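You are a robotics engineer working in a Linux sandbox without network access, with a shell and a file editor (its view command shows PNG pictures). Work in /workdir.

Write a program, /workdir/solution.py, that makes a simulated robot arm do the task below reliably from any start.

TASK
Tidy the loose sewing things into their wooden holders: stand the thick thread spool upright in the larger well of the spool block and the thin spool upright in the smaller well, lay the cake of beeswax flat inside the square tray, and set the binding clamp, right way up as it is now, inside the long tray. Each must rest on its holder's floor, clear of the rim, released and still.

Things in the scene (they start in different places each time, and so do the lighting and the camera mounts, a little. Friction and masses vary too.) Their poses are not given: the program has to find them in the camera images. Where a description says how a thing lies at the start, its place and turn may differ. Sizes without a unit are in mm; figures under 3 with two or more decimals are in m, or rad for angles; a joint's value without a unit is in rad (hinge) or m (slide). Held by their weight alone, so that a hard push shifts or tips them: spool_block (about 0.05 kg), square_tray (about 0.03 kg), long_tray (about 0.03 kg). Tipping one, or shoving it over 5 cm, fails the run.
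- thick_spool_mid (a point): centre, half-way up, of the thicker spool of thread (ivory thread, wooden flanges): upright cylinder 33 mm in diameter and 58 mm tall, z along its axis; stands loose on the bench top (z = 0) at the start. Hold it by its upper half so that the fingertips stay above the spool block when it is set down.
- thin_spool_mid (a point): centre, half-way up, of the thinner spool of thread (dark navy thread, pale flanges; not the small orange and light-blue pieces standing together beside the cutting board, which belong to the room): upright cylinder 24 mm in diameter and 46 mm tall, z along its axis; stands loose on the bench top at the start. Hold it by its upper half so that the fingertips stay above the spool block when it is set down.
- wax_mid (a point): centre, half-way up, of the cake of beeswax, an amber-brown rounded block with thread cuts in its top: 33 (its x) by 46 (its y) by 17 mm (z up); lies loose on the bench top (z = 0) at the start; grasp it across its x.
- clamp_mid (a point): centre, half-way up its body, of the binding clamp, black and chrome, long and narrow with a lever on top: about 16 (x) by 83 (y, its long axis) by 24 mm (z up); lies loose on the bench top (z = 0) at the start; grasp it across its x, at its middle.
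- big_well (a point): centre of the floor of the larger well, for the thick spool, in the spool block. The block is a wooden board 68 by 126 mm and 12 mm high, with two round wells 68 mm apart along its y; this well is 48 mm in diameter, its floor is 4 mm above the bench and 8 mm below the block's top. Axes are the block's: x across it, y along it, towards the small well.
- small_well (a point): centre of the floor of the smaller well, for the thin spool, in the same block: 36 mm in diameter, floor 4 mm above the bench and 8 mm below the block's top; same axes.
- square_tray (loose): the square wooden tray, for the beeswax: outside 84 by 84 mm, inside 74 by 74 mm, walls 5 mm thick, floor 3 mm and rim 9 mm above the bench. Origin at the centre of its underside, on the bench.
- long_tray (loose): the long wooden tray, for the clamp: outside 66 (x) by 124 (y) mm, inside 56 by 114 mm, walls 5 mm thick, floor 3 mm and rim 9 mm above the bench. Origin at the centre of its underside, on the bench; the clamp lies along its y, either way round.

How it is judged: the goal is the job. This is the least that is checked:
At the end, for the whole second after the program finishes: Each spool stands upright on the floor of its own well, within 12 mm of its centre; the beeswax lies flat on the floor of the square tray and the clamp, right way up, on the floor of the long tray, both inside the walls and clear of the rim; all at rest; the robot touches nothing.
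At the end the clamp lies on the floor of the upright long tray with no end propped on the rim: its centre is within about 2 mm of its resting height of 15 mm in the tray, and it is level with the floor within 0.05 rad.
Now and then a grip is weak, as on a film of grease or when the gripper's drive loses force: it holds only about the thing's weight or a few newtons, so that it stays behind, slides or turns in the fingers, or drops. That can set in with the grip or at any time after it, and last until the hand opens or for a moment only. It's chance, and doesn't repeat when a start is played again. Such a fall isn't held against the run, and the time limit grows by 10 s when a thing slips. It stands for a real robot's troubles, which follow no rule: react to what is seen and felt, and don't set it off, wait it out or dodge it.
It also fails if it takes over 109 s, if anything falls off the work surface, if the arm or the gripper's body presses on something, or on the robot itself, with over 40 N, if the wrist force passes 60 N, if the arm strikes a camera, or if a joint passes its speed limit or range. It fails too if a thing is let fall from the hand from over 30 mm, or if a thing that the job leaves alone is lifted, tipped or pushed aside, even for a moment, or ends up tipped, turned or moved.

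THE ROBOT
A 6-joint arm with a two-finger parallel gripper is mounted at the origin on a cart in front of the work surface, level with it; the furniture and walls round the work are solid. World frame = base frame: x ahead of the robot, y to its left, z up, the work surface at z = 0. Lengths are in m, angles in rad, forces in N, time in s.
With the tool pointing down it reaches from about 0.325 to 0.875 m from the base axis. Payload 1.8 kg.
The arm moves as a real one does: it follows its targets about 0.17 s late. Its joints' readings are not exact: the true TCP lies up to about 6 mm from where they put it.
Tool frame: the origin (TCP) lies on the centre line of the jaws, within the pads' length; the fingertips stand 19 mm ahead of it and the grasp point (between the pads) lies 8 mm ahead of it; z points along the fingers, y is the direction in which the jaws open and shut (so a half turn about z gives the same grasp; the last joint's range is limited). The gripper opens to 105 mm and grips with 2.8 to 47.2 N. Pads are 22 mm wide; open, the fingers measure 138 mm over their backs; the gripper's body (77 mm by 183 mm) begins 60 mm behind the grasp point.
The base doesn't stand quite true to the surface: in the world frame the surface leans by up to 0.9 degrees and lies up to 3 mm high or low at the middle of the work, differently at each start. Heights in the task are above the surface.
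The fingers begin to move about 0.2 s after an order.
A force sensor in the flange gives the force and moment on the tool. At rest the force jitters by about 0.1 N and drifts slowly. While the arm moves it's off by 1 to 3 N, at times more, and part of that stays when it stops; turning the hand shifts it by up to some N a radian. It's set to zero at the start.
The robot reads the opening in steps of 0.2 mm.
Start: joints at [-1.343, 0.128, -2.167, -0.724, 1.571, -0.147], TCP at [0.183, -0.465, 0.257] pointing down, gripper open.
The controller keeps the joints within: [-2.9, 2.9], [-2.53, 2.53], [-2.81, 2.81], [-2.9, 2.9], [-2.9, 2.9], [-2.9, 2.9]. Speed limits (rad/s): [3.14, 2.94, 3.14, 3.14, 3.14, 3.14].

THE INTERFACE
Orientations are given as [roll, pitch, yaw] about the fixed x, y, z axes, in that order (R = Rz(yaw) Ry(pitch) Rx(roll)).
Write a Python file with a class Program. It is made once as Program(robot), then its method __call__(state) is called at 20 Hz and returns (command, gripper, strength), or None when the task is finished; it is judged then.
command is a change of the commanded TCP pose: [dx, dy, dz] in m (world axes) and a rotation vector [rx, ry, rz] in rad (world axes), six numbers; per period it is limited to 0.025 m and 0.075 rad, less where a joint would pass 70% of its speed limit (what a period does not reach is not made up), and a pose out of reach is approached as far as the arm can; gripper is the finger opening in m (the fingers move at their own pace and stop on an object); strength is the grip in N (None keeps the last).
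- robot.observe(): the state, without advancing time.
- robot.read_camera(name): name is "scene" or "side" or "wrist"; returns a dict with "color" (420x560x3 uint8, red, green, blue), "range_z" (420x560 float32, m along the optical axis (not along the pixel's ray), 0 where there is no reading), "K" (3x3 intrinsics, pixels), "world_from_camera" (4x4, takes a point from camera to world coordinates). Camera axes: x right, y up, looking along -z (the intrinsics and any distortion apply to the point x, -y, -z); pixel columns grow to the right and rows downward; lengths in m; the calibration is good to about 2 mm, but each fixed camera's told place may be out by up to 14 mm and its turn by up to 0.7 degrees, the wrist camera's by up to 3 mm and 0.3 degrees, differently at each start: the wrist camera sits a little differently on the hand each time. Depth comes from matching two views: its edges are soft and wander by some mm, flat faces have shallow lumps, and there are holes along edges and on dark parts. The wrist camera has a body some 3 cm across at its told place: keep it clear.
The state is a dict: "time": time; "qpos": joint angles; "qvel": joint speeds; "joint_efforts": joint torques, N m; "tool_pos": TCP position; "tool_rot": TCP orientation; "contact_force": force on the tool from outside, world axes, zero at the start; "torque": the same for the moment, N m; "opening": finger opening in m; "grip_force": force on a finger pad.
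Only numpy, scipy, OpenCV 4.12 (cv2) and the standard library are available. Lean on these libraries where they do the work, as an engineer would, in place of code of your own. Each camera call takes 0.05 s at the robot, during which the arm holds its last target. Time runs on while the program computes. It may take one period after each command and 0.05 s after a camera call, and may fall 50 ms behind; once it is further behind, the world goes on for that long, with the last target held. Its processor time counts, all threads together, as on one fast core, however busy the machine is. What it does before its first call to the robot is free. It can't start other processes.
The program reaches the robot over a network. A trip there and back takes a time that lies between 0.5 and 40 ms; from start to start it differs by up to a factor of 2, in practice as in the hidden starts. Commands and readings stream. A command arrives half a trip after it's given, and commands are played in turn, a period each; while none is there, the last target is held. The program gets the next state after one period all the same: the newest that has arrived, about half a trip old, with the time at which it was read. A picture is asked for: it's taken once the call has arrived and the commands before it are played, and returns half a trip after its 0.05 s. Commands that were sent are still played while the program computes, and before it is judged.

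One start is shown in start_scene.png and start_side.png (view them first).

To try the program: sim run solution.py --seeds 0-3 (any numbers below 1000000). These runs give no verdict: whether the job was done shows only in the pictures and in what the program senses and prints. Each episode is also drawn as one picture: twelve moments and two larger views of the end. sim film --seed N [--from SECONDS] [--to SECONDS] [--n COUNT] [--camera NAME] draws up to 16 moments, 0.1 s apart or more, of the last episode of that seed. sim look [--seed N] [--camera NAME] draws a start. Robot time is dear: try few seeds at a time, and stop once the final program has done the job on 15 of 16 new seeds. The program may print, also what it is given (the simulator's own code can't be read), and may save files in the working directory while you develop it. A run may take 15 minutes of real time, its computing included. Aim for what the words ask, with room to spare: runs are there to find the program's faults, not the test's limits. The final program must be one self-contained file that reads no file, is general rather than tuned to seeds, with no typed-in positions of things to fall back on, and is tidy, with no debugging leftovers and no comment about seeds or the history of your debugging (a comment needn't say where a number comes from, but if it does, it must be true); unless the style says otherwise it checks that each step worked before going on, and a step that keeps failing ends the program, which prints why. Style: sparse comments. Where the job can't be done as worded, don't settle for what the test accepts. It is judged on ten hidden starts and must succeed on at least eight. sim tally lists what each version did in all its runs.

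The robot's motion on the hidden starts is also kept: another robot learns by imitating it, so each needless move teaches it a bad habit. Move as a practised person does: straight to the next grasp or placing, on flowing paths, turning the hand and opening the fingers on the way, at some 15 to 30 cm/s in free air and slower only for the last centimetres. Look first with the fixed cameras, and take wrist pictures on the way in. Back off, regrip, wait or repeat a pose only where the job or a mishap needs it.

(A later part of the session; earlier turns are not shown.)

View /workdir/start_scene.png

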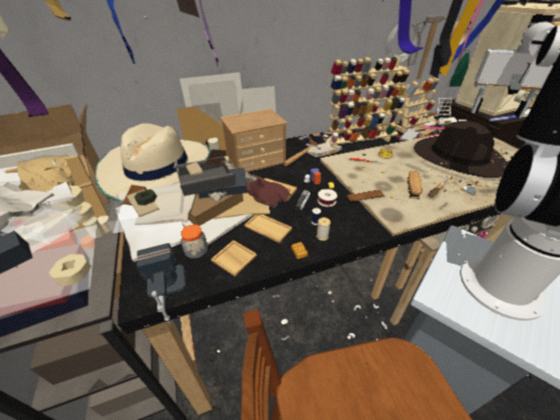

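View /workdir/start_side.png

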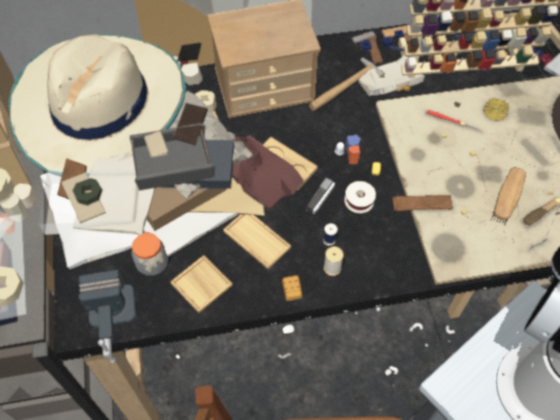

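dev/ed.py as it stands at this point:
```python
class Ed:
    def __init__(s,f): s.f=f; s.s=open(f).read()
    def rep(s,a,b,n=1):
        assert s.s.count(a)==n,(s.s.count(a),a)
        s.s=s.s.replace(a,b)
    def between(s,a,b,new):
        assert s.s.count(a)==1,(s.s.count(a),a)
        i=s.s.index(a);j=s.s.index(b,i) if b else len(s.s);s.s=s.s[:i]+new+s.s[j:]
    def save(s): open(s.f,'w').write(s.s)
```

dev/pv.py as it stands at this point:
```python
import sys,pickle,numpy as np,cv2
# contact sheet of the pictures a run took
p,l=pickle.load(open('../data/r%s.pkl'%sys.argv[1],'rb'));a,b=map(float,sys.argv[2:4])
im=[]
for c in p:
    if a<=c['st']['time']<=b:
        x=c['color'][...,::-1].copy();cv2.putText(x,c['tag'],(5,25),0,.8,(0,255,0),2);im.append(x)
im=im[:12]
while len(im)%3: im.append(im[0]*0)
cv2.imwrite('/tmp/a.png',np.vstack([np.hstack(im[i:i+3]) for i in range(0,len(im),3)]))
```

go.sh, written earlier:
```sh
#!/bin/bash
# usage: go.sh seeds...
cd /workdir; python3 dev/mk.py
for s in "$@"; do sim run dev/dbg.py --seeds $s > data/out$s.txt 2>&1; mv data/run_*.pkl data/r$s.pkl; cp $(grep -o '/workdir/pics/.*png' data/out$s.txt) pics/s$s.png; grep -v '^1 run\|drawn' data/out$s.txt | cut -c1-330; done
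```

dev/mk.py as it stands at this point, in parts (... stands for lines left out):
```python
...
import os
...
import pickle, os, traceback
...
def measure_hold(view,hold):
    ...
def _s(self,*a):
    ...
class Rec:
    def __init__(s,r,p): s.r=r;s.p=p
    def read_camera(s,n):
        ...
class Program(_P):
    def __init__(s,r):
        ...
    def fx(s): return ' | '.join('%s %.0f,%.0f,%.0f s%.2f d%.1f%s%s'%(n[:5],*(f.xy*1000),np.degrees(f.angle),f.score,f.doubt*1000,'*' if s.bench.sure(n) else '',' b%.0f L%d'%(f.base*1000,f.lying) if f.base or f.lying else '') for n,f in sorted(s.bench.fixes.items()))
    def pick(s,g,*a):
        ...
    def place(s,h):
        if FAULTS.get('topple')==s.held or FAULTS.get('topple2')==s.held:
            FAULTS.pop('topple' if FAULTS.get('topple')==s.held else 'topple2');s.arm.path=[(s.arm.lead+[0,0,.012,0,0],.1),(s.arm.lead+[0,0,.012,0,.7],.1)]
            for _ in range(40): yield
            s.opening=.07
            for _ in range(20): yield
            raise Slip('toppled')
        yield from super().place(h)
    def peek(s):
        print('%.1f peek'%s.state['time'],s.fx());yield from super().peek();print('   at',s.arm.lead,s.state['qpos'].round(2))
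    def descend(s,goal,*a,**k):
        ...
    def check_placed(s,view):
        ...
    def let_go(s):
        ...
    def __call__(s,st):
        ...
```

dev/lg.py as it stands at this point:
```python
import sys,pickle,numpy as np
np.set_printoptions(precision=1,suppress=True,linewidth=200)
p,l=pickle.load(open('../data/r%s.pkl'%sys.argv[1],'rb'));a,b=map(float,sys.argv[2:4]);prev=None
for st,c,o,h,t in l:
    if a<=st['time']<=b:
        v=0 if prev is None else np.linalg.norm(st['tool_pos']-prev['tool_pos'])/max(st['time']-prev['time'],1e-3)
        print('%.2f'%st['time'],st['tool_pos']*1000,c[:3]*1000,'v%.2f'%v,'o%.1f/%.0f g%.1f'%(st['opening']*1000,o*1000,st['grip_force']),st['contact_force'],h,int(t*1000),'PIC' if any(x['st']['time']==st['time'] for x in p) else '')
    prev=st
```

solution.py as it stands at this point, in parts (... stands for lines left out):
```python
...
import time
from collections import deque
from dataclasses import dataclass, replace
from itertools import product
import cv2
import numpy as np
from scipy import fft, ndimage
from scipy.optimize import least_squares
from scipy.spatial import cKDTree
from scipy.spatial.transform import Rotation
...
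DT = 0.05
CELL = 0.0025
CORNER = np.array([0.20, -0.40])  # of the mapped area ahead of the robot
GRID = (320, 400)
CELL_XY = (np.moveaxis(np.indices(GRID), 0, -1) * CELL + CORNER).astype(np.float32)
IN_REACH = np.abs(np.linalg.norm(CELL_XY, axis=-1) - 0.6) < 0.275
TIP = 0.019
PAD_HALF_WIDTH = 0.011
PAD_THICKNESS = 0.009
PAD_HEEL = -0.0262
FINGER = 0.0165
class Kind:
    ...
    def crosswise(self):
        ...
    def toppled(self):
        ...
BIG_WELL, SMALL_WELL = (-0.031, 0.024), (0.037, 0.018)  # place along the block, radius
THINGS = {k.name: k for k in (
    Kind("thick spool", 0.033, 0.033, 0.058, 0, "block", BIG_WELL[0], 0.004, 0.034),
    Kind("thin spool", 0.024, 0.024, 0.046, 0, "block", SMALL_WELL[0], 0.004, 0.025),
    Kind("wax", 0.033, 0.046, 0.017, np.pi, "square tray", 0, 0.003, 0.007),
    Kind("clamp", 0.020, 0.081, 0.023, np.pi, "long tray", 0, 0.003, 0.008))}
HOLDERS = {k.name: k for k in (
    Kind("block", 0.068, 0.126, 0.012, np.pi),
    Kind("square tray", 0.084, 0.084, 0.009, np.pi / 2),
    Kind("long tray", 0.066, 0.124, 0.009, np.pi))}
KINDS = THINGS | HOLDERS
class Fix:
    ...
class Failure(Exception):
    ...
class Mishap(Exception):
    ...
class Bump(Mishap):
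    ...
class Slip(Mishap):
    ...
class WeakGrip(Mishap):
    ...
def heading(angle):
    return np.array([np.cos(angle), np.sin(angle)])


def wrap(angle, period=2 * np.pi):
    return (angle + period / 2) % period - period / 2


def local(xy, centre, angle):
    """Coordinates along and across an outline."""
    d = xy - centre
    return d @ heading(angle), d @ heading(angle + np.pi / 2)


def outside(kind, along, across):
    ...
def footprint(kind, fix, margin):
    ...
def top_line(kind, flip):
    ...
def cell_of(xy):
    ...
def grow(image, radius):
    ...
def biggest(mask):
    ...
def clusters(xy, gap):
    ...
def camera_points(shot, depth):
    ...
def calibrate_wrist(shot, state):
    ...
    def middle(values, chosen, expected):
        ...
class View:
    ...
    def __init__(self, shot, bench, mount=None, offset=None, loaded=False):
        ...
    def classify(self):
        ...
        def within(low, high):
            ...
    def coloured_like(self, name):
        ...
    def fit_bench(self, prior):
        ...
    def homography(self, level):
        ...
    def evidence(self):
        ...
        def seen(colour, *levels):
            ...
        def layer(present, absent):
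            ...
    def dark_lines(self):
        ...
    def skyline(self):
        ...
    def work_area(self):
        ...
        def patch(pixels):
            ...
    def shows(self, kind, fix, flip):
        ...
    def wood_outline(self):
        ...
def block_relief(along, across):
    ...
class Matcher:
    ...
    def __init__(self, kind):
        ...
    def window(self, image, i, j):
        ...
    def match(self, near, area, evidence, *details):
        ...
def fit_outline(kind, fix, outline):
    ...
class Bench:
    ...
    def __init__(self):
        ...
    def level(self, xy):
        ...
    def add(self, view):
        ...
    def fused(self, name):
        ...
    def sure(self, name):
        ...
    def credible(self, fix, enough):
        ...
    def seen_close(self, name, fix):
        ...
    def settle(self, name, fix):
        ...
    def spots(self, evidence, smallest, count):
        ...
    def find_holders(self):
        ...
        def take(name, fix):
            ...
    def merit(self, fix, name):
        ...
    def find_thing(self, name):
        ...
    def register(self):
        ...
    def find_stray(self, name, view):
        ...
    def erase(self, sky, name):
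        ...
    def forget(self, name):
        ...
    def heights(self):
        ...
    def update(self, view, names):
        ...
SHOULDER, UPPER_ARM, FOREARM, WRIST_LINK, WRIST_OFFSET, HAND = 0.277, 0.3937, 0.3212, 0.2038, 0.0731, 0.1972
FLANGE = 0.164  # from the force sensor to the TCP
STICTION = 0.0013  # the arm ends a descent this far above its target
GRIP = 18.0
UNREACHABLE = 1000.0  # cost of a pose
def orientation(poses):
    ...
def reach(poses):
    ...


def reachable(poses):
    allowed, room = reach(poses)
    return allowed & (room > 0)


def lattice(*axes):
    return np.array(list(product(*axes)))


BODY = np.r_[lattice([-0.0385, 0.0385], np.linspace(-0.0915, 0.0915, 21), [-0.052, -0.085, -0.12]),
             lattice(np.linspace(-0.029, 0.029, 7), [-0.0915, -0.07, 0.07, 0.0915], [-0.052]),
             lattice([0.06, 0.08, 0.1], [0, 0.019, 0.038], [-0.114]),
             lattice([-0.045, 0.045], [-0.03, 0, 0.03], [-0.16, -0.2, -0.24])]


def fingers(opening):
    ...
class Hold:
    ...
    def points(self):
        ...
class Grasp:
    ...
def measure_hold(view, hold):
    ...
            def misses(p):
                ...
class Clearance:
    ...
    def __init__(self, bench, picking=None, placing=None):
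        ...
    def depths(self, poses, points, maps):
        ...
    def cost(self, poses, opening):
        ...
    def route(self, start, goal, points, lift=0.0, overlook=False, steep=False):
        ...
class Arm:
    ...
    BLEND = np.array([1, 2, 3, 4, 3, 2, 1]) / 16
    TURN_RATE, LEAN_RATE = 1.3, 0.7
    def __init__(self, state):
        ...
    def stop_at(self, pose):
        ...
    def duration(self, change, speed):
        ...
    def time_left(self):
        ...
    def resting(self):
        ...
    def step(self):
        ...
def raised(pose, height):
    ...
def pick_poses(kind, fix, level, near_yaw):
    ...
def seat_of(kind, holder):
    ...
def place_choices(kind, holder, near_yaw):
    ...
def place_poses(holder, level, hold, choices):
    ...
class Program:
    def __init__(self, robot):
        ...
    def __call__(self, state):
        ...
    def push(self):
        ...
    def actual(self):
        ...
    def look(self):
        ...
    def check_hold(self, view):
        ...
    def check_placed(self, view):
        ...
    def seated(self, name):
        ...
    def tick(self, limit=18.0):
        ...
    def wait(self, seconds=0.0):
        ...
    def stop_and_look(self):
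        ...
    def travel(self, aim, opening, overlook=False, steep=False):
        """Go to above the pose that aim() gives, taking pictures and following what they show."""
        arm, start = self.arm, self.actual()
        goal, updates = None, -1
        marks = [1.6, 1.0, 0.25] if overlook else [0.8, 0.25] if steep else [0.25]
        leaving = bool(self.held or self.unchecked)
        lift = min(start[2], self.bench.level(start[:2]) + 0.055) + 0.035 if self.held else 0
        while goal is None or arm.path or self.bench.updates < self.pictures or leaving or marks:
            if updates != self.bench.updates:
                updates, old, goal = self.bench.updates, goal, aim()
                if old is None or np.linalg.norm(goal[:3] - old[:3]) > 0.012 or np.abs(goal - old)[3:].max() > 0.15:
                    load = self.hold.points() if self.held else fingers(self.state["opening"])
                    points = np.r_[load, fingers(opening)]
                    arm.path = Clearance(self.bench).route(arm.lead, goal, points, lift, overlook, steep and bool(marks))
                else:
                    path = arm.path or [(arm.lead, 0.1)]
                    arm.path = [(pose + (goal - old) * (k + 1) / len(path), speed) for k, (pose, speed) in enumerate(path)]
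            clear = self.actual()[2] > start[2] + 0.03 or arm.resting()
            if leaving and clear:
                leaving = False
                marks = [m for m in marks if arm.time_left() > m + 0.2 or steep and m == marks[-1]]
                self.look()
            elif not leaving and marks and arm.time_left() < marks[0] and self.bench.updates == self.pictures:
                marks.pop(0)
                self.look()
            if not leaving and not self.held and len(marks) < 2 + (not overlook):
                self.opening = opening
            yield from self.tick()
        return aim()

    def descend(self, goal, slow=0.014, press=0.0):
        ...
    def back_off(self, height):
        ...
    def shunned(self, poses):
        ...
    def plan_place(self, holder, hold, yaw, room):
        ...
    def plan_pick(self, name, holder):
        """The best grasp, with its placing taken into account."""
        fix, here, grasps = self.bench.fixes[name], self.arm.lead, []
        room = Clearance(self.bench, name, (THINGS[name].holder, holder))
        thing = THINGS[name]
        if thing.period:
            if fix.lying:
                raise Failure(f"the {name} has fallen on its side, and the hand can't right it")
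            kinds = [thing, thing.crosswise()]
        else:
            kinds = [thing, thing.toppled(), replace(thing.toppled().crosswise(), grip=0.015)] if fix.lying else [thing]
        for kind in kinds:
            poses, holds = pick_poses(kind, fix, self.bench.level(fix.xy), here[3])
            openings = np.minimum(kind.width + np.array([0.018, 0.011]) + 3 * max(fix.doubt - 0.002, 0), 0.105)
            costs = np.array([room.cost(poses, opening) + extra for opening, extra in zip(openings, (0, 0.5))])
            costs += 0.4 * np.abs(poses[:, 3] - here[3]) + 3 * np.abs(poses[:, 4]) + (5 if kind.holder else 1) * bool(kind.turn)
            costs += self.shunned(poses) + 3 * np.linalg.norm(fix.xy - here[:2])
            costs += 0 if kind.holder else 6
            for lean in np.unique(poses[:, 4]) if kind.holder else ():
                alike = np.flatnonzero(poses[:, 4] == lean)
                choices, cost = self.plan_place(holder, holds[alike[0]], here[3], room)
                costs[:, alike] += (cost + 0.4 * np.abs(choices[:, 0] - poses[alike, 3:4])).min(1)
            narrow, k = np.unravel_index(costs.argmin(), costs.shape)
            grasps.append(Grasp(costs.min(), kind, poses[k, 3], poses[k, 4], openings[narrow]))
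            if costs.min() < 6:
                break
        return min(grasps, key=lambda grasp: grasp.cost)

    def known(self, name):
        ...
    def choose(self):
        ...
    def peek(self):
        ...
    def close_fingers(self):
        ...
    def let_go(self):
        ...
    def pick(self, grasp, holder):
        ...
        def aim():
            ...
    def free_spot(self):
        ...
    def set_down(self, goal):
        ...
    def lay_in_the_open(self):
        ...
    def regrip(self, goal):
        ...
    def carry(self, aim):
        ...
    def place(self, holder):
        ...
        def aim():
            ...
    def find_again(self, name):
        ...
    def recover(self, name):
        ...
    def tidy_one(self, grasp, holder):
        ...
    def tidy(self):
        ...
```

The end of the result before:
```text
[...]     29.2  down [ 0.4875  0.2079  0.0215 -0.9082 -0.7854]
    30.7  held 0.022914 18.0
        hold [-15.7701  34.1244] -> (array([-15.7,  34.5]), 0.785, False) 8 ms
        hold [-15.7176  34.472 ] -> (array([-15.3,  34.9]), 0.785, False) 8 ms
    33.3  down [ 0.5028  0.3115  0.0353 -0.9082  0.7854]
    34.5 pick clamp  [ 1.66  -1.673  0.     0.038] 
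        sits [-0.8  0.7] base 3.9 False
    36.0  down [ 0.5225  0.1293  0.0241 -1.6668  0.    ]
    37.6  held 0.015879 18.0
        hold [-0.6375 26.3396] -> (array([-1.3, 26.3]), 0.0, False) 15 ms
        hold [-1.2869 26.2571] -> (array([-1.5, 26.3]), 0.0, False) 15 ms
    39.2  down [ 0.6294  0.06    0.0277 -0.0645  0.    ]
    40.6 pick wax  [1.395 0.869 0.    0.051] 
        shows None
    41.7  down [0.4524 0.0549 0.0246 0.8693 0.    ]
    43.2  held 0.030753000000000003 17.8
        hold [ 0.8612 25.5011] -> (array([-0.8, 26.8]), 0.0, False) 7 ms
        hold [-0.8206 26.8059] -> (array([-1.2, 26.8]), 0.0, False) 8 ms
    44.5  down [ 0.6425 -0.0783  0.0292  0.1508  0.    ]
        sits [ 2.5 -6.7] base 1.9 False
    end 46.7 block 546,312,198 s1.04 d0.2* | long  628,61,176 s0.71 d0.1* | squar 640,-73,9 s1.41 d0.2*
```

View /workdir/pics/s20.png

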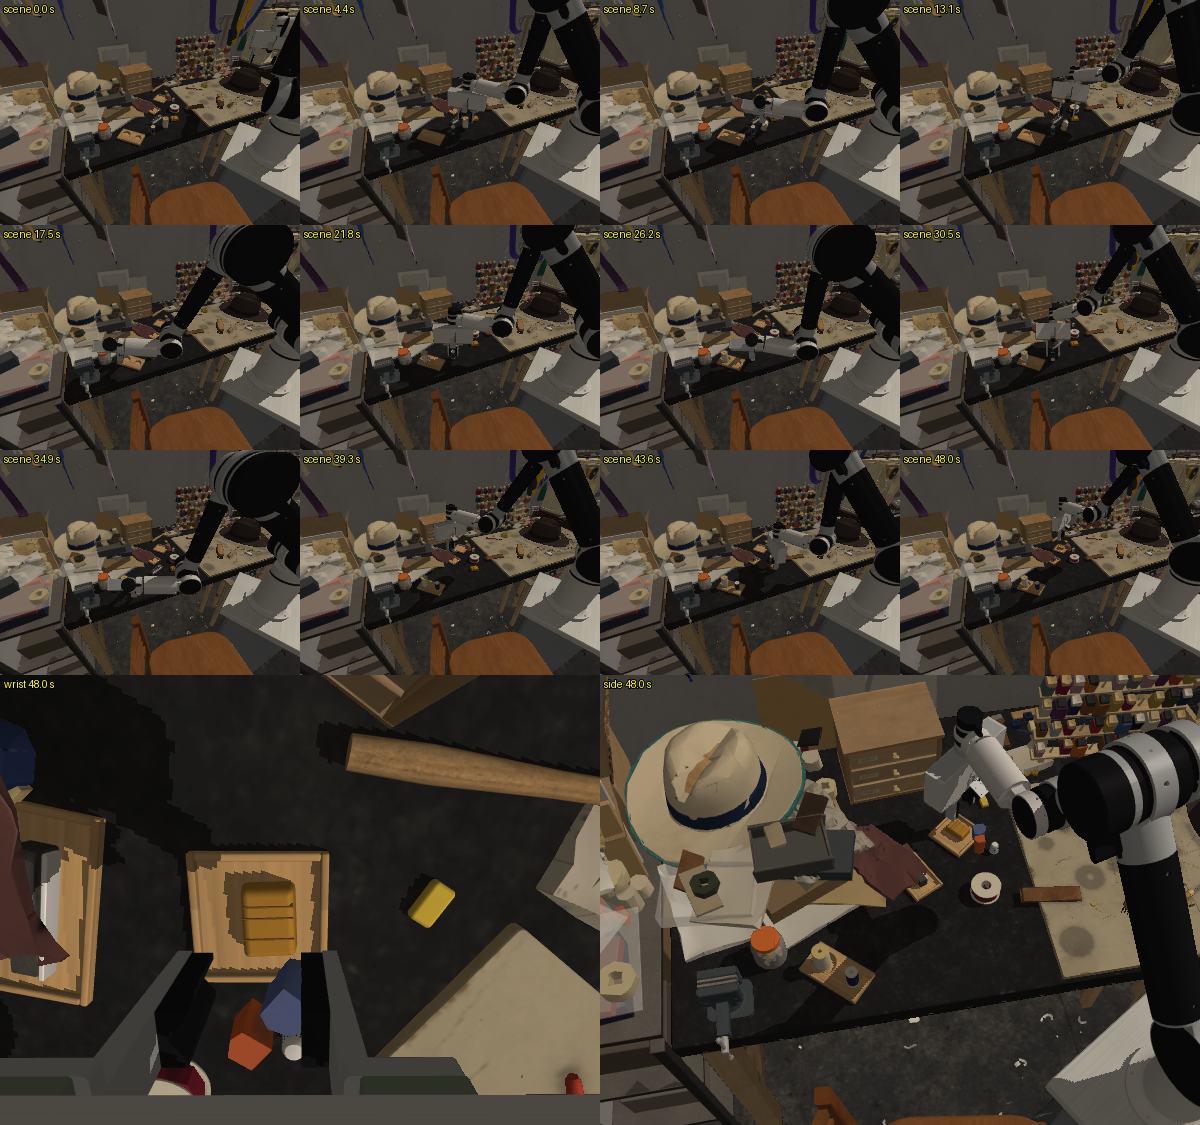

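```bash
cd /workdir/dev && python3 - <<'E'
s=open('mk.py').read()
s=s.replace("    def peek(s):","""    def shunned(s,p): return super().shunned(p)+20*(np.abs(p[:,4])>.7)*FAULTS.get('block',0)
    def lay_in_the_open(s):
        FAULTS['block']=0;yield from super().lay_in_the_open()
    def peek(s):""",1)
open('mk.py','w').write(s)
E
FAULTS="{'topple':'thin spool','block':1}" ./go.sh 22 | grep -v 'shows True\|released\| F \| hold '
```

View /workdir/pics/s22.png

```text
seed 22: ran (44.81 s, 0.08 s of it while the program computed)
  peaks (forces smoothed over 0.04 s; joint_speed as a share of its limit): {'wrist_N': 4.8, 'joint_speed': 0.47}
  printed:
    0.4 pick thin spool  [ 2.169 -1.196  0.     0.042] block 617,1,190 s0.81 d1.9 | clamp 422,102,50 s0.84 d1.3 | long  521,227,172 s0.94 d2.2 | squar 520,323,5 s0.95 d0.5 | thick 620,100,0 s0.76 d0.5 | thin  416,220,0 s0.80 d1.1 | wax 523,111,117 s0.92 d1.5
    3.8  down [ 0.42    0.2175  0.0412 -1.196   0.    ]
    5.3  held 0.022914 18.0
    The thin spool: toppled.
    8.8  down [ 0.42    0.2025  0.0391 -1.196   0.7   ]
    12.1 pick thin spool  [ 6.876 -1.164  0.     0.042] block 622,5,185 s0.95 d0.8 | clamp 426,103,50 s0.43 d1.7* | long  524,228,173 s1.47 d0.3* | squar 522,324,6 s1.30 d0.5* | thick 622,100,0 s0.76 d0.5 | thin  420,215,113 s1.00 d1.0* b0 L1 | wax 525,112,113 s0.58 d1.3*
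    12.4  down [ 0.4194  0.2154  0.021  -1.184   0.    ]
    14.1  held 0.022914 18.0
    15.3  down [ 0.3927  0.002   0.0221 -1.184   0.    ]
    18.1 pick thin spool  [ 2.65  -1.216  0.785  0.042] block 620,5,185 s0.97 d0.8 | clamp 426,103,50 s0.40 d1.6* | long  524,228,173 s1.47 d0.2* | squar 522,324,6 s1.30 d0.4* | thick 622,100,0 s0.76 d0.5 | thin  392,1,110 s1.00 d1.0* b0 L1 | wax 523,111,113 s0.60 d1.9*
    19.3  down [ 0.3881  0.0126  0.0239 -1.1909  0.7854]
    21.0  held 0.022713 18.0
    24.2  down [ 0.5944 -0.0066  0.0344 -0.6673 -0.7854]
    25.3 pick wax  [ 0.727 -1.145  0.     0.051] 
        shows None
    26.9  down [ 0.525   0.11    0.022  -1.1245  0.    ]
    28.5  held 0.030753000000000003 17.8
    29.5  down [ 0.5223  0.3213  0.0246 -1.4661  0.    ]
    30.7 pick thick spool  [ 0.943 -1.99   0.     0.051] 
        sits [ 0.5 -3.6] base 1.9 False
    31.9  down [ 0.6249  0.0999  0.048  -1.9897  0.    ]
    33.5  held 0.031959 18.0
    The thick spool: the grip has gone weak.
    33.6  down [ 0.6252  0.0994  0.0478 -1.9897  0.    ]
    33.9  down [ 0.6252  0.0994  0.0478 -1.9897  0.    ]
    35.1  down [ 0.6489  0.0148  0.053  -1.9897  0.    ]
    36.4 pick clamp  [ 1.682 -2.269  0.     0.038] 
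        sits [-0.1  0.9] base 3.4 False
    37.7  down [ 0.4275  0.1025  0.0244 -2.2689  0.    ]
    39.5  held 0.015879 18.0
    41.4  down [ 0.5252  0.2272  0.026  -0.1291  0.    ]
        sits [-2.5  2.2] base 2.1 False
    end 43.5 block 619,10,192 s1.01 d0.1* | long  524,227,173 s1.47 d0.1* | squar 523,323,6 s1.30 d0.2*
```

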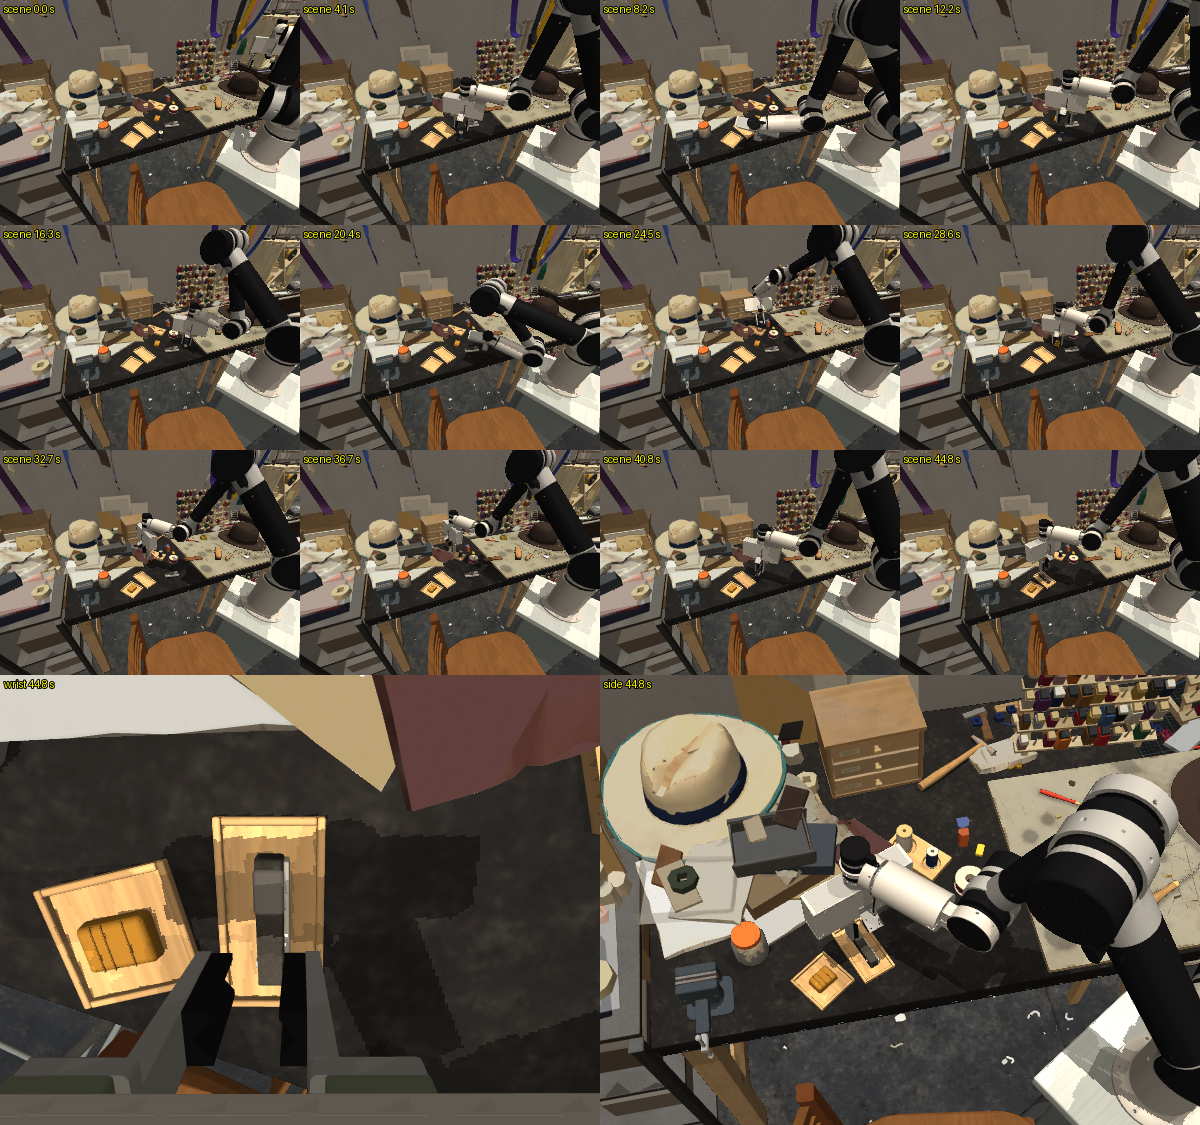

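```bash
cd /workdir && python3 -m pyflakes solution.py 2>&1 | head; awk 'length>120{print FILENAME":"FNR": "length": "$0}' solution.py; python3 - <<'E'
import re,collections
s=open('solution.py').read()
c=collections.Counter(re.findall(r'[A-Za-z_]\w*',s))
print([w for w in set(re.findall(r'(?:def |self\.|^)([A-Za-z_]\w*)(?= ?[=(,])',s,re.M)) if c[w]==1])
E
grep -n '#' solution.py
```

```text
solution.py:339: 121:         along, across = np.meshgrid(np.linspace(-0.35, 0.35, 15) * kind.length, np.linspace(-0.25, 0.25, 5) * kind.width)
solution.py:560: 125:             if name not in self.fixes and self.credible(fix, 0.45) and all(np.linalg.norm(fix.xy - t) > 0.07 for t in taken):
solution.py:766: 136:     return replace(best, lean=hold.lean) if abs(best.lean - hold.lean) < (0.04 if kind.length * kind.height > 0.001 else 0.08) else best
solution.py:876: 121:             tcp = foot + [0, 0, drop + max(kind.length / 2 - 0.011, 0.004)] - max(0.012, 0.029 - kind.height / 2) * under
solution.py:903: 138:     poses[:, :2] = seat_of(kind, holder) + (choices[:, 1] * heading(choices[:, 0]) + choices[:, 2] * heading(choices[:, 0] + np.pi / 2)).T
solution.py:924: 121:         self.wanted = self.held = self.hold = self.held_width = self.taken_at = self.planned_lean = self.unchecked = None
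solution.py:1037: 121:                     arm.path = Clearance(self.bench).route(arm.lead, goal, points, lift, overlook, steep and bool(marks))
solution.py:1040: 123:                     arm.path = [(pose + (goal - old) * (k + 1) / len(path), speed) for k, (pose, speed) in enumerate(path)]
solution.py:1116: 128:             costs += 0.4 * np.abs(poses[:, 3] - here[3]) + 3 * np.abs(poses[:, 4]) + (5 if kind.holder else 1) * bool(kind.turn)
solution.py:1160: 124:         for swing, aside, back, z in product((-0.2, 0, 0.2), (-0.03, 0, 0.03), (0.07, 0.1, 0.13), (0.07, 0.09, 0.11, 0.14)):
['outlines', '__call__']
23:CORNER = np.array([0.20, -0.40])  # of the mapped area ahead of the robot
41:    period: float = np.pi  # turn after which it looks the same; 0 if it is round
43:    seat: float = 0.0  # place in the holder, along its length
45:    grip: float = 0.0  # height of the fingertips above its underside
46:    turn: float = 0.0  # from its own length to the one given here
57:BIG_WELL, SMALL_WELL = (-0.031, 0.024), (0.037, 0.018)  # place along the block, radius
77:    close: bool = True  # seen by the wrist camera
78:    base: float = 0.0  # height of its underside
79:    lying: bool = False  # on its side
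167:# ---------------------------------------------------------------- pictures
274:            # From afar, depth rounds small things off: their tops get the height of their peaks.
365:# ---------------------------------------------------------------- finding things
457:        self.strays = {}  # for a thing that got loose: where, and the heights without it
523:            # With the wells out of sight, the small one is taken to be the nearer to the robot.
662:# ---------------------------------------------------------------- the hand
665:FLANGE = 0.164  # from the force sensor to the TCP
666:STICTION = 0.0013  # the arm ends a descent this far above its target
668:UNREACHABLE = 1000.0  # cost of a pose
872:        drop = TIP * np.cos(lean) + PAD_HALF_WIDTH * abs(np.sin(lean))  # from the TCP to the lowest fingertip corner
874:            # The fingers point to one end; swinging to the opposite lean stands the spool on it.
909:# ---------------------------------------------------------------- the job
922:        self.peeks = [1.4, 0.3, -0.8]  # ways to look under the cloth, as turns from the way out from the base
945:    # sensing
995:    # moving
1084:    # planning
1144:        # What got loose comes first: it may lie in another thing's holder.
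1148:    # steps
1157:            self.peeks[:2] = self.peeks[1::-1]  # small things show best from the front, where the cloth is high
```

```bash
cd /workdir/dev && python3 - <<'E'
from ed import Ed
e=Ed('../solution.py')
e.rep('''        along, across = np.meshgrid(np.linspace(-0.35, 0.35, 15) * kind.length, np.linspace(-0.25, 0.25, 5) * kind.width)
        xy = fix.xy + along.reshape(-1, 1) * heading(fix.angle) + across.reshape(-1, 1) * heading(fix.angle + np.pi / 2)
        tops = fix.base + np.interp(along.ravel(), *top_line(kind, flip).T)
''','''        samples = lattice(np.linspace(-0.35, 0.35, 15) * kind.length, np.linspace(-0.25, 0.25, 5) * kind.width)
        xy = fix.xy + samples @ heading(fix.angle + np.array([0, np.pi / 2]))
        tops = fix.base + np.interp(samples[:, 0], *top_line(kind, flip).T)
''')
e.rep('''def lattice(*axes):
    return np.array(list(product(*axes)))


''','')
e.rep('''def local(xy''','''def lattice(*axes):
    return np.array(list(product(*axes)))


def local(xy''')
e.rep('''            if name not in self.fixes and self.credible(fix, 0.45) and all(np.linalg.norm(fix.xy - t) > 0.07 for t in taken):
''','''            apart = all(np.linalg.norm(fix.xy - xy) > 0.07 for xy in taken)
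            if name not in self.fixes and self.credible(fix, 0.45) and apart:
''')
e.rep('''    return replace(best, lean=hold.lean) if abs(best.lean - hold.lean) < (0.04 if kind.length * kind.height > 0.001 else 0.08) else best
''','''    noise = 0.04 if kind.length * kind.height > 0.001 else 0.08
    return replace(best, lean=hold.lean) if abs(best.lean - hold.lean) < noise else best
''')
e.rep('''            tcp = foot + [0, 0, drop + max(kind.length / 2 - 0.011, 0.004)] - max(0.012, 0.029 - kind.height / 2) * under
''','''            tcp = foot + [0, 0, drop + max(kind.length / 2 - 0.011, 0.004)] - 0.012 * under
''')
e.rep('''    poses[:, :2] = seat_of(kind, holder) + (choices[:, 1] * heading(choices[:, 0]) + choices[:, 2] * heading(choices[:, 0] + np.pi / 2)).T
''','''    yaw, along, across = choices.T
    poses[:, :2] = seat_of(kind, holder) + (along * heading(yaw) + across * heading(yaw + np.pi / 2)).T
''')
e.rep('''        self.wanted = self.held = self.hold = self.held_width = self.taken_at = self.planned_lean = self.unchecked = None
''','''        self.held = self.hold = self.held_width = self.taken_at = self.planned_lean = None
        self.wanted = self.unchecked = None
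''')
e.rep('''                    points = np.r_[load, fingers(opening)]
                    arm.path = Clearance(self.bench).route(arm.lead, goal, points, lift, overlook, steep and bool(marks))
''','''                    points, room = np.r_[load, fingers(opening)], Clearance(self.bench)
                    arm.path = room.route(arm.lead, goal, points, lift, overlook, steep and bool(marks))
''')
e.rep('''                    arm.path = [(pose + (goal - old) * (k + 1) / len(path), speed) for k, (pose, speed) in enumerate(path)]
''','''                    shift = (goal - old) / len(path)
                    arm.path = [(pose + k * shift, speed) for k, (pose, speed) in enumerate(path, 1)]
''')
e.rep(" + 3 * np.abs(poses[:, 4]) + (5 if kind.holder else 1) * bool(kind.turn)"," + 3 * np.abs(poses[:, 4])")
e.rep("            costs += 0 if kind.holder else 6\n","            costs += 5 * bool(kind.turn) if kind.holder else 6 + bool(kind.turn)\n")
e.rep('''        for swing, aside, back, z in product((-0.2, 0, 0.2), (-0.03, 0, 0.03), (0.07, 0.1, 0.13), (0.07, 0.09, 0.11, 0.14)):
''','''        heights = 0.07, 0.09, 0.11, 0.14
        for swing, aside, back, z in product((-0.2, 0, 0.2), (-0.03, 0, 0.03), (0.07, 0.1, 0.13), heights):
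''')
e.save()
E
python3 -c "
import numpy as np
h=lambda a:np.array([np.cos(a),np.sin(a)]);print(h(.3+np.array([0,np.pi/2])))"
```

```text
[[ 0.95533649 -0.29552021]
 [ 0.29552021  0.95533649]]
```

```bash
cd /workdir/dev && python3 - <<'E'
from ed import Ed
e=Ed('../solution.py')
e.rep("@ heading(fix.angle + np.array([0, np.pi / 2]))\n","@ heading(fix.angle + np.array([0, np.pi / 2])).T\n",2)
e.save()
E
cat ends.py; cd ..; awk 'length>120' solution.py; md5sum solution.py; sim run solution.py --seeds 100-103 2>&1 | tee data/val_a.txt | cut -c1-220
```

```text
import sys,cv2,numpy as np
im=[]
for s in sys.argv[1:]:
    x=cv2.imread('../pics/s%s.png'%s);y=np.hstack([cv2.resize(x[675:,:600],(400,300),interpolation=cv2.INTER_AREA),cv2.resize(x[780:1070,720:1030],(321,300),interpolation=cv2.INTER_CUBIC)]);cv2.putText(y,s,(5,25),0,.8,(0,255,0),2);im.append(y)
while len(im)%3: im.append(im[0]*0)
cv2.imwrite('/tmp/a.png',np.vstack([np.hstack(im[i:i+3]) for i in range(0,len(im),3)]))
1e158552a1b9539d729d34e5cec89e4a  solution.py
seed 100: ran (25.12 s, 0.08 s of it while the program computed)
  peaks (forces smoothed over 0.04 s; joint_speed as a share of its limit): {'wrist_N': 5.33, 'joint_speed': 0.41}
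seed 101: ran (27.64 s, 0.12 s of it while the program computed)
  peaks (forces smoothed over 0.04 s; joint_speed as a share of its limit): {'wrist_N': 3.2, 'joint_speed': 0.43}
seed 102: ran (29.12 s, 0.07 s of it while the program computed)
  peaks (forces smoothed over 0.04 s; joint_speed as a share of its limit): {'wrist_N': 29.49, 'joint_speed': 0.29}
  printed:
    The thick spool was stopped 8 mm above its seat.
    The thick spool was stopped 8 mm above its seat.
    The thick spool was stopped 7 mm above its seat.
    The thick spool was stopped 8 mm above its seat.
    The thick spool was stopped 8 mm above its seat.
    Stopped: the thick spool won't go down into the block
seed 103: ran (28.4 s, 0.08 s of it while the program computed)
  peaks (forces smoothed over 0.04 s; joint_speed as a share of its limit): {'wrist_N': 4.13, 'joint_speed': 0.5}
  printed:
    The wax: the grip has gone weak.
seed 100 drawn, picture: /workdir/pics/film_58_100.png
seed 101 drawn, picture: /workdir/pics/film_58_101.png
seed 102 drawn, picture: /workdir/pics/film_58_102.png
seed 103 drawn, picture: /workdir/pics/film_58_103.png
4 run
```

```bash
cd /workdir/dev && for s in 100 101 103; do cp ../pics/film_58_$s.png ../pics/s$s.png; done; ./go.sh 102 | grep -v ' F \|released'; python3 ends.py 100 101 103 102; cp /tmp/a.png /tmp/b.png; python3 pv.py 102 0 14
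```

View /tmp/b.png

View /tmp/a.png

```text
seed 102: ran (30.22 s, 0.12 s of it while the program computed)
  peaks (forces smoothed over 0.04 s; joint_speed as a share of its limit): {'wrist_N': 29.45, 'joint_speed': 0.29}
  printed:
    0.3 pick clamp  [ 2.284 -1.529  0.     0.038] block 594,113,167 s0.53 d2.6 | clamp 418,-4,92 s0.90 d1.7 | long  560,284,-2 s0.97 d2.2 | squar 665,-81,4 s0.94 d1.5 | thick 427,170,0 s0.84 d0.4 | thin  488,55,0 s0.78 d0.6 | wax 408,106,5 s0.84 d1.5
    3.0  down [ 0.4158  0.0171  0.021  -1.5678  0.    ]
    4.5  held 0.015879 18.0
        hold [-0.5653 27.116 ] -> (array([-0.9, 27. ]), 0.0, False) 27 ms
        hold [-0.8633 27.0457] -> (array([-0.9, 27.1]), 0.0, False) 23 ms
        hold [-0.8782 27.0877] -> (array([-0.9, 27.2]), 0.0, False) 23 ms
    6.6  down [ 0.5575  0.3058  0.0252 -0.0483  0.    ]
    7.6 pick wax  [1.225 0.158 0.    0.051] 
        sits [ 1.7 -1.8] base 2.5 False
        shows True
    8.8  down [0.4075 0.1275 0.0209 0.167  0.    ]
    10.7  held 0.030954000000000002 17.8
        hold [-0.1194 25.8225] -> (array([-2.5, 26.1]), 0.0, False) 12 ms
        hold [-2.461  26.0937] -> (array([-3.5, 26.1]), 0.0, False) 11 ms
        hold [-3.4621 26.1145] -> (array([-3.7, 26.1]), 0.0, False) 12 ms
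    12.7  down [ 0.6672 -0.0517  0.0208  0.0267  0.    ]
    13.8 pick thick spool  [ 1.782  0.027 -0.25   0.051] 
        sits [3.7 5.7] base 2.1 False
        shows True
    15.9  down [ 0.427   0.1916  0.0468  0.0267 -0.25  ]
    17.6  held 0.031959 18.0
    The thick spool: the grip has gone weak.
    17.7  down [ 0.4273  0.191   0.0467  0.0267 -0.25  ]
    18.0  down [ 0.4273  0.191   0.0467  0.0267 -0.25  ]
        hold [10.6416 50.921 ] -> (array([10.9, 50.2]), -0.25, False) 11 ms
        hold [10.857  50.1636] -> (array([10.3, 50.2]), -0.25, False) 11 ms
    19.9  down [ 0.3621 -0.097   0.0483  0.0267 -0.25  ]
    The thick spool was stopped 8 mm above its seat.
        hold [10.3412 50.2435] -> (array([ 9. , 48.6]), -0.25, False) 11 ms
        hold [ 9.0101 48.5592] -> (array([ 9.2, 48.6]), -0.25, False) 15 ms
    21.8  down [ 0.3595 -0.093   0.0467  0.0267 -0.25  ]
    The thick spool was stopped 8 mm above its seat.
        hold [ 9.225  48.5656] -> (array([ 7.8, 46.8]), -0.25, False) 18 ms
        hold [ 7.8305 46.8463] -> (array([ 8.1, 46.9]), -0.25, False) 21 ms
    23.8  down [ 0.358  -0.0966  0.0448  0.0267 -0.25  ]
    The thick spool was stopped 8 mm above its seat.
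        hold [ 8.072  46.9102] -> (array([ 6.8, 45.6]), -0.25, False) 11 ms
        hold [ 6.8103 45.5819] -> (array([ 6.8, 45.6]), -0.25, False) 11 ms
    25.8  down [ 0.3538 -0.0963  0.0433  0.0267 -0.25  ]
    The thick spool was stopped 7 mm above its seat.
        hold [ 6.8292 45.6332] -> (array([ 5.3, 43.3]), -0.25, False) 12 ms
        hold [ 5.3297 43.3287] -> (array([ 5.2, 43.4]), -0.25, False) 11 ms
    27.7  down [ 0.3505 -0.0992  0.0407  0.0267 -0.25  ]
    The thick spool was stopped 7 mm above its seat.
        hold [ 5.2378 43.3767] -> (array([ 3.7, 40.8]), -0.25, False) 20 ms
    Stopped: the thick spool won't go down into the block
    end 28.9 block 332,-79,150 s0.87 d0.6* | long  556,306,-3 s1.11 d0.2* | squar 664,-57,2 s1.28 d0.2* | thin  488,76,0 s0.53 d1.2*
```

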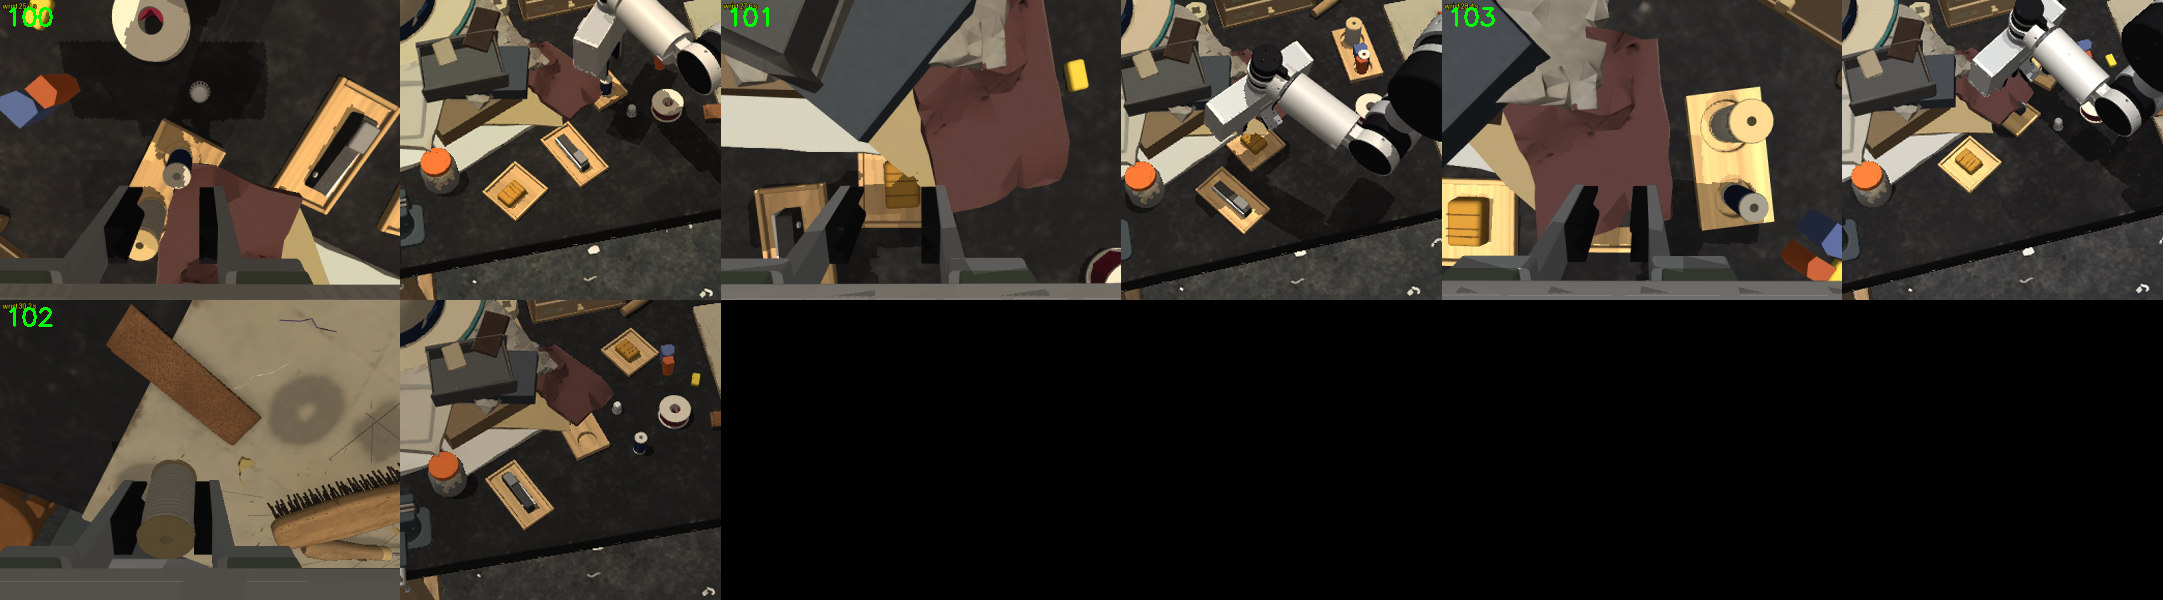

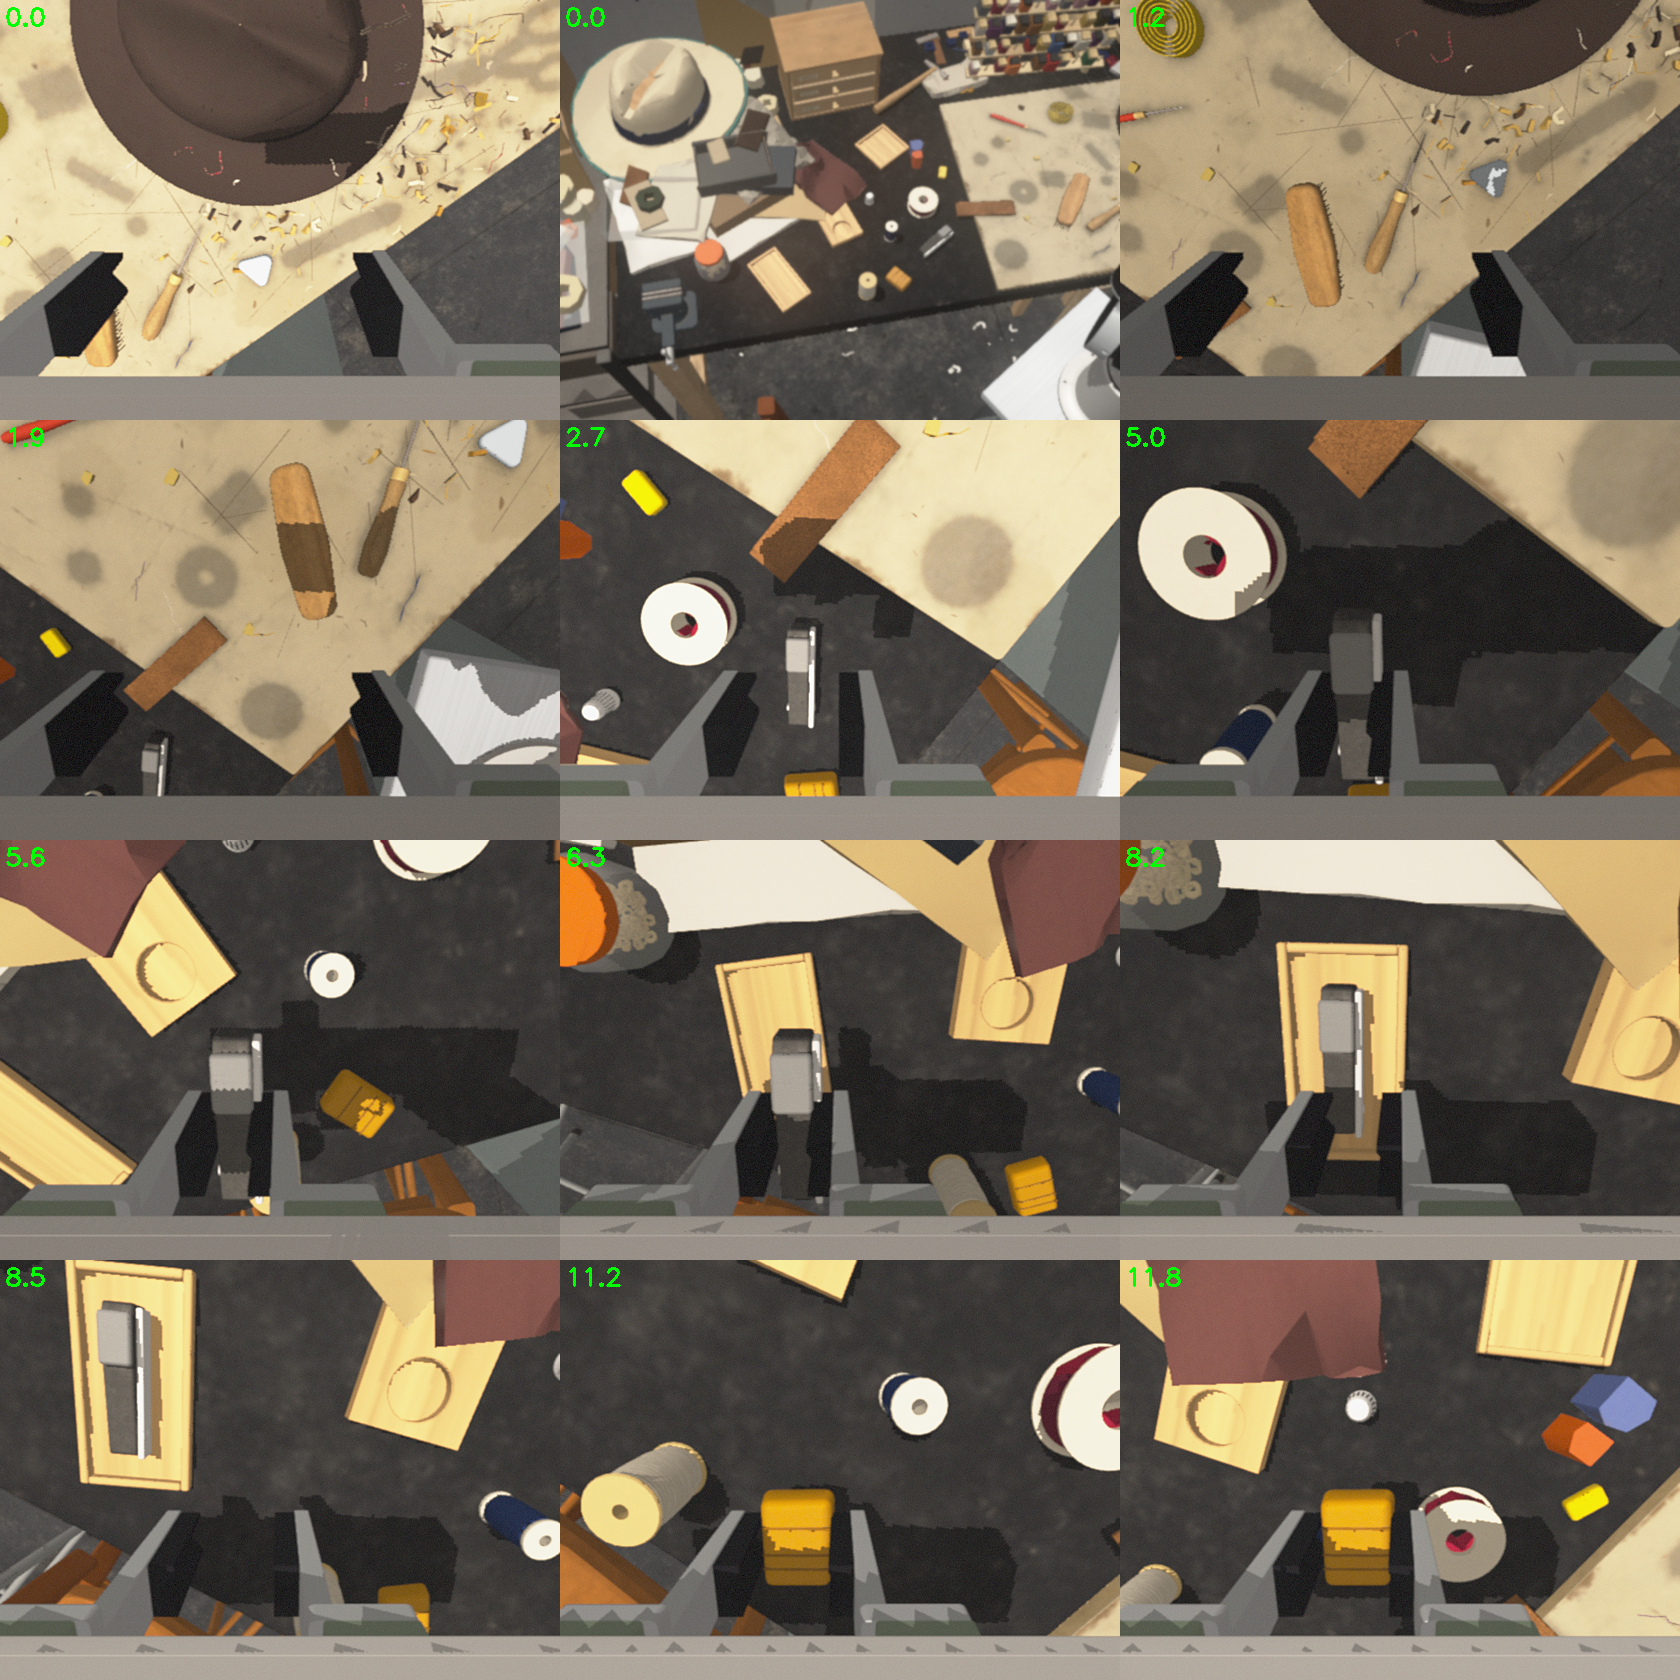

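```bash
cd /workdir/dev && cat > wd.py <<'E'
import sys,pickle,numpy as np,cv2
sys.path.insert(0,'..');import solution as S
ims=[]
for s in sys.argv[1:]:
    p,l=pickle.load(open('../data/r%s.pkl'%s,'rb'));B=S.Bench();v=S.View(p[1],np.zeros(3))
    for _ in B.update(v,[*S.THINGS,'holders']):pass
    im=cv2.cvtColor((B.far_maps['wood']*100+110).astype('u1'),cv2.COLOR_GRAY2BGR)
    c,_=cv2.findContours(B.area.view('u1'),cv2.RETR_LIST,1);cv2.drawContours(im,c,-1,(0,255,0))
    im=im[::-1,::-1].copy();cv2.putText(im,s,(5,20),0,.7,(0,255,255),2);ims.append(im)
cv2.imwrite('/tmp/a.png',np.vstack([np.hstack(ims[i:i+4]) for i in range(0,len(ims),4)]))
E
python3 wd.py 102 33 11 20 21 10 29 2
```

View /tmp/a.png

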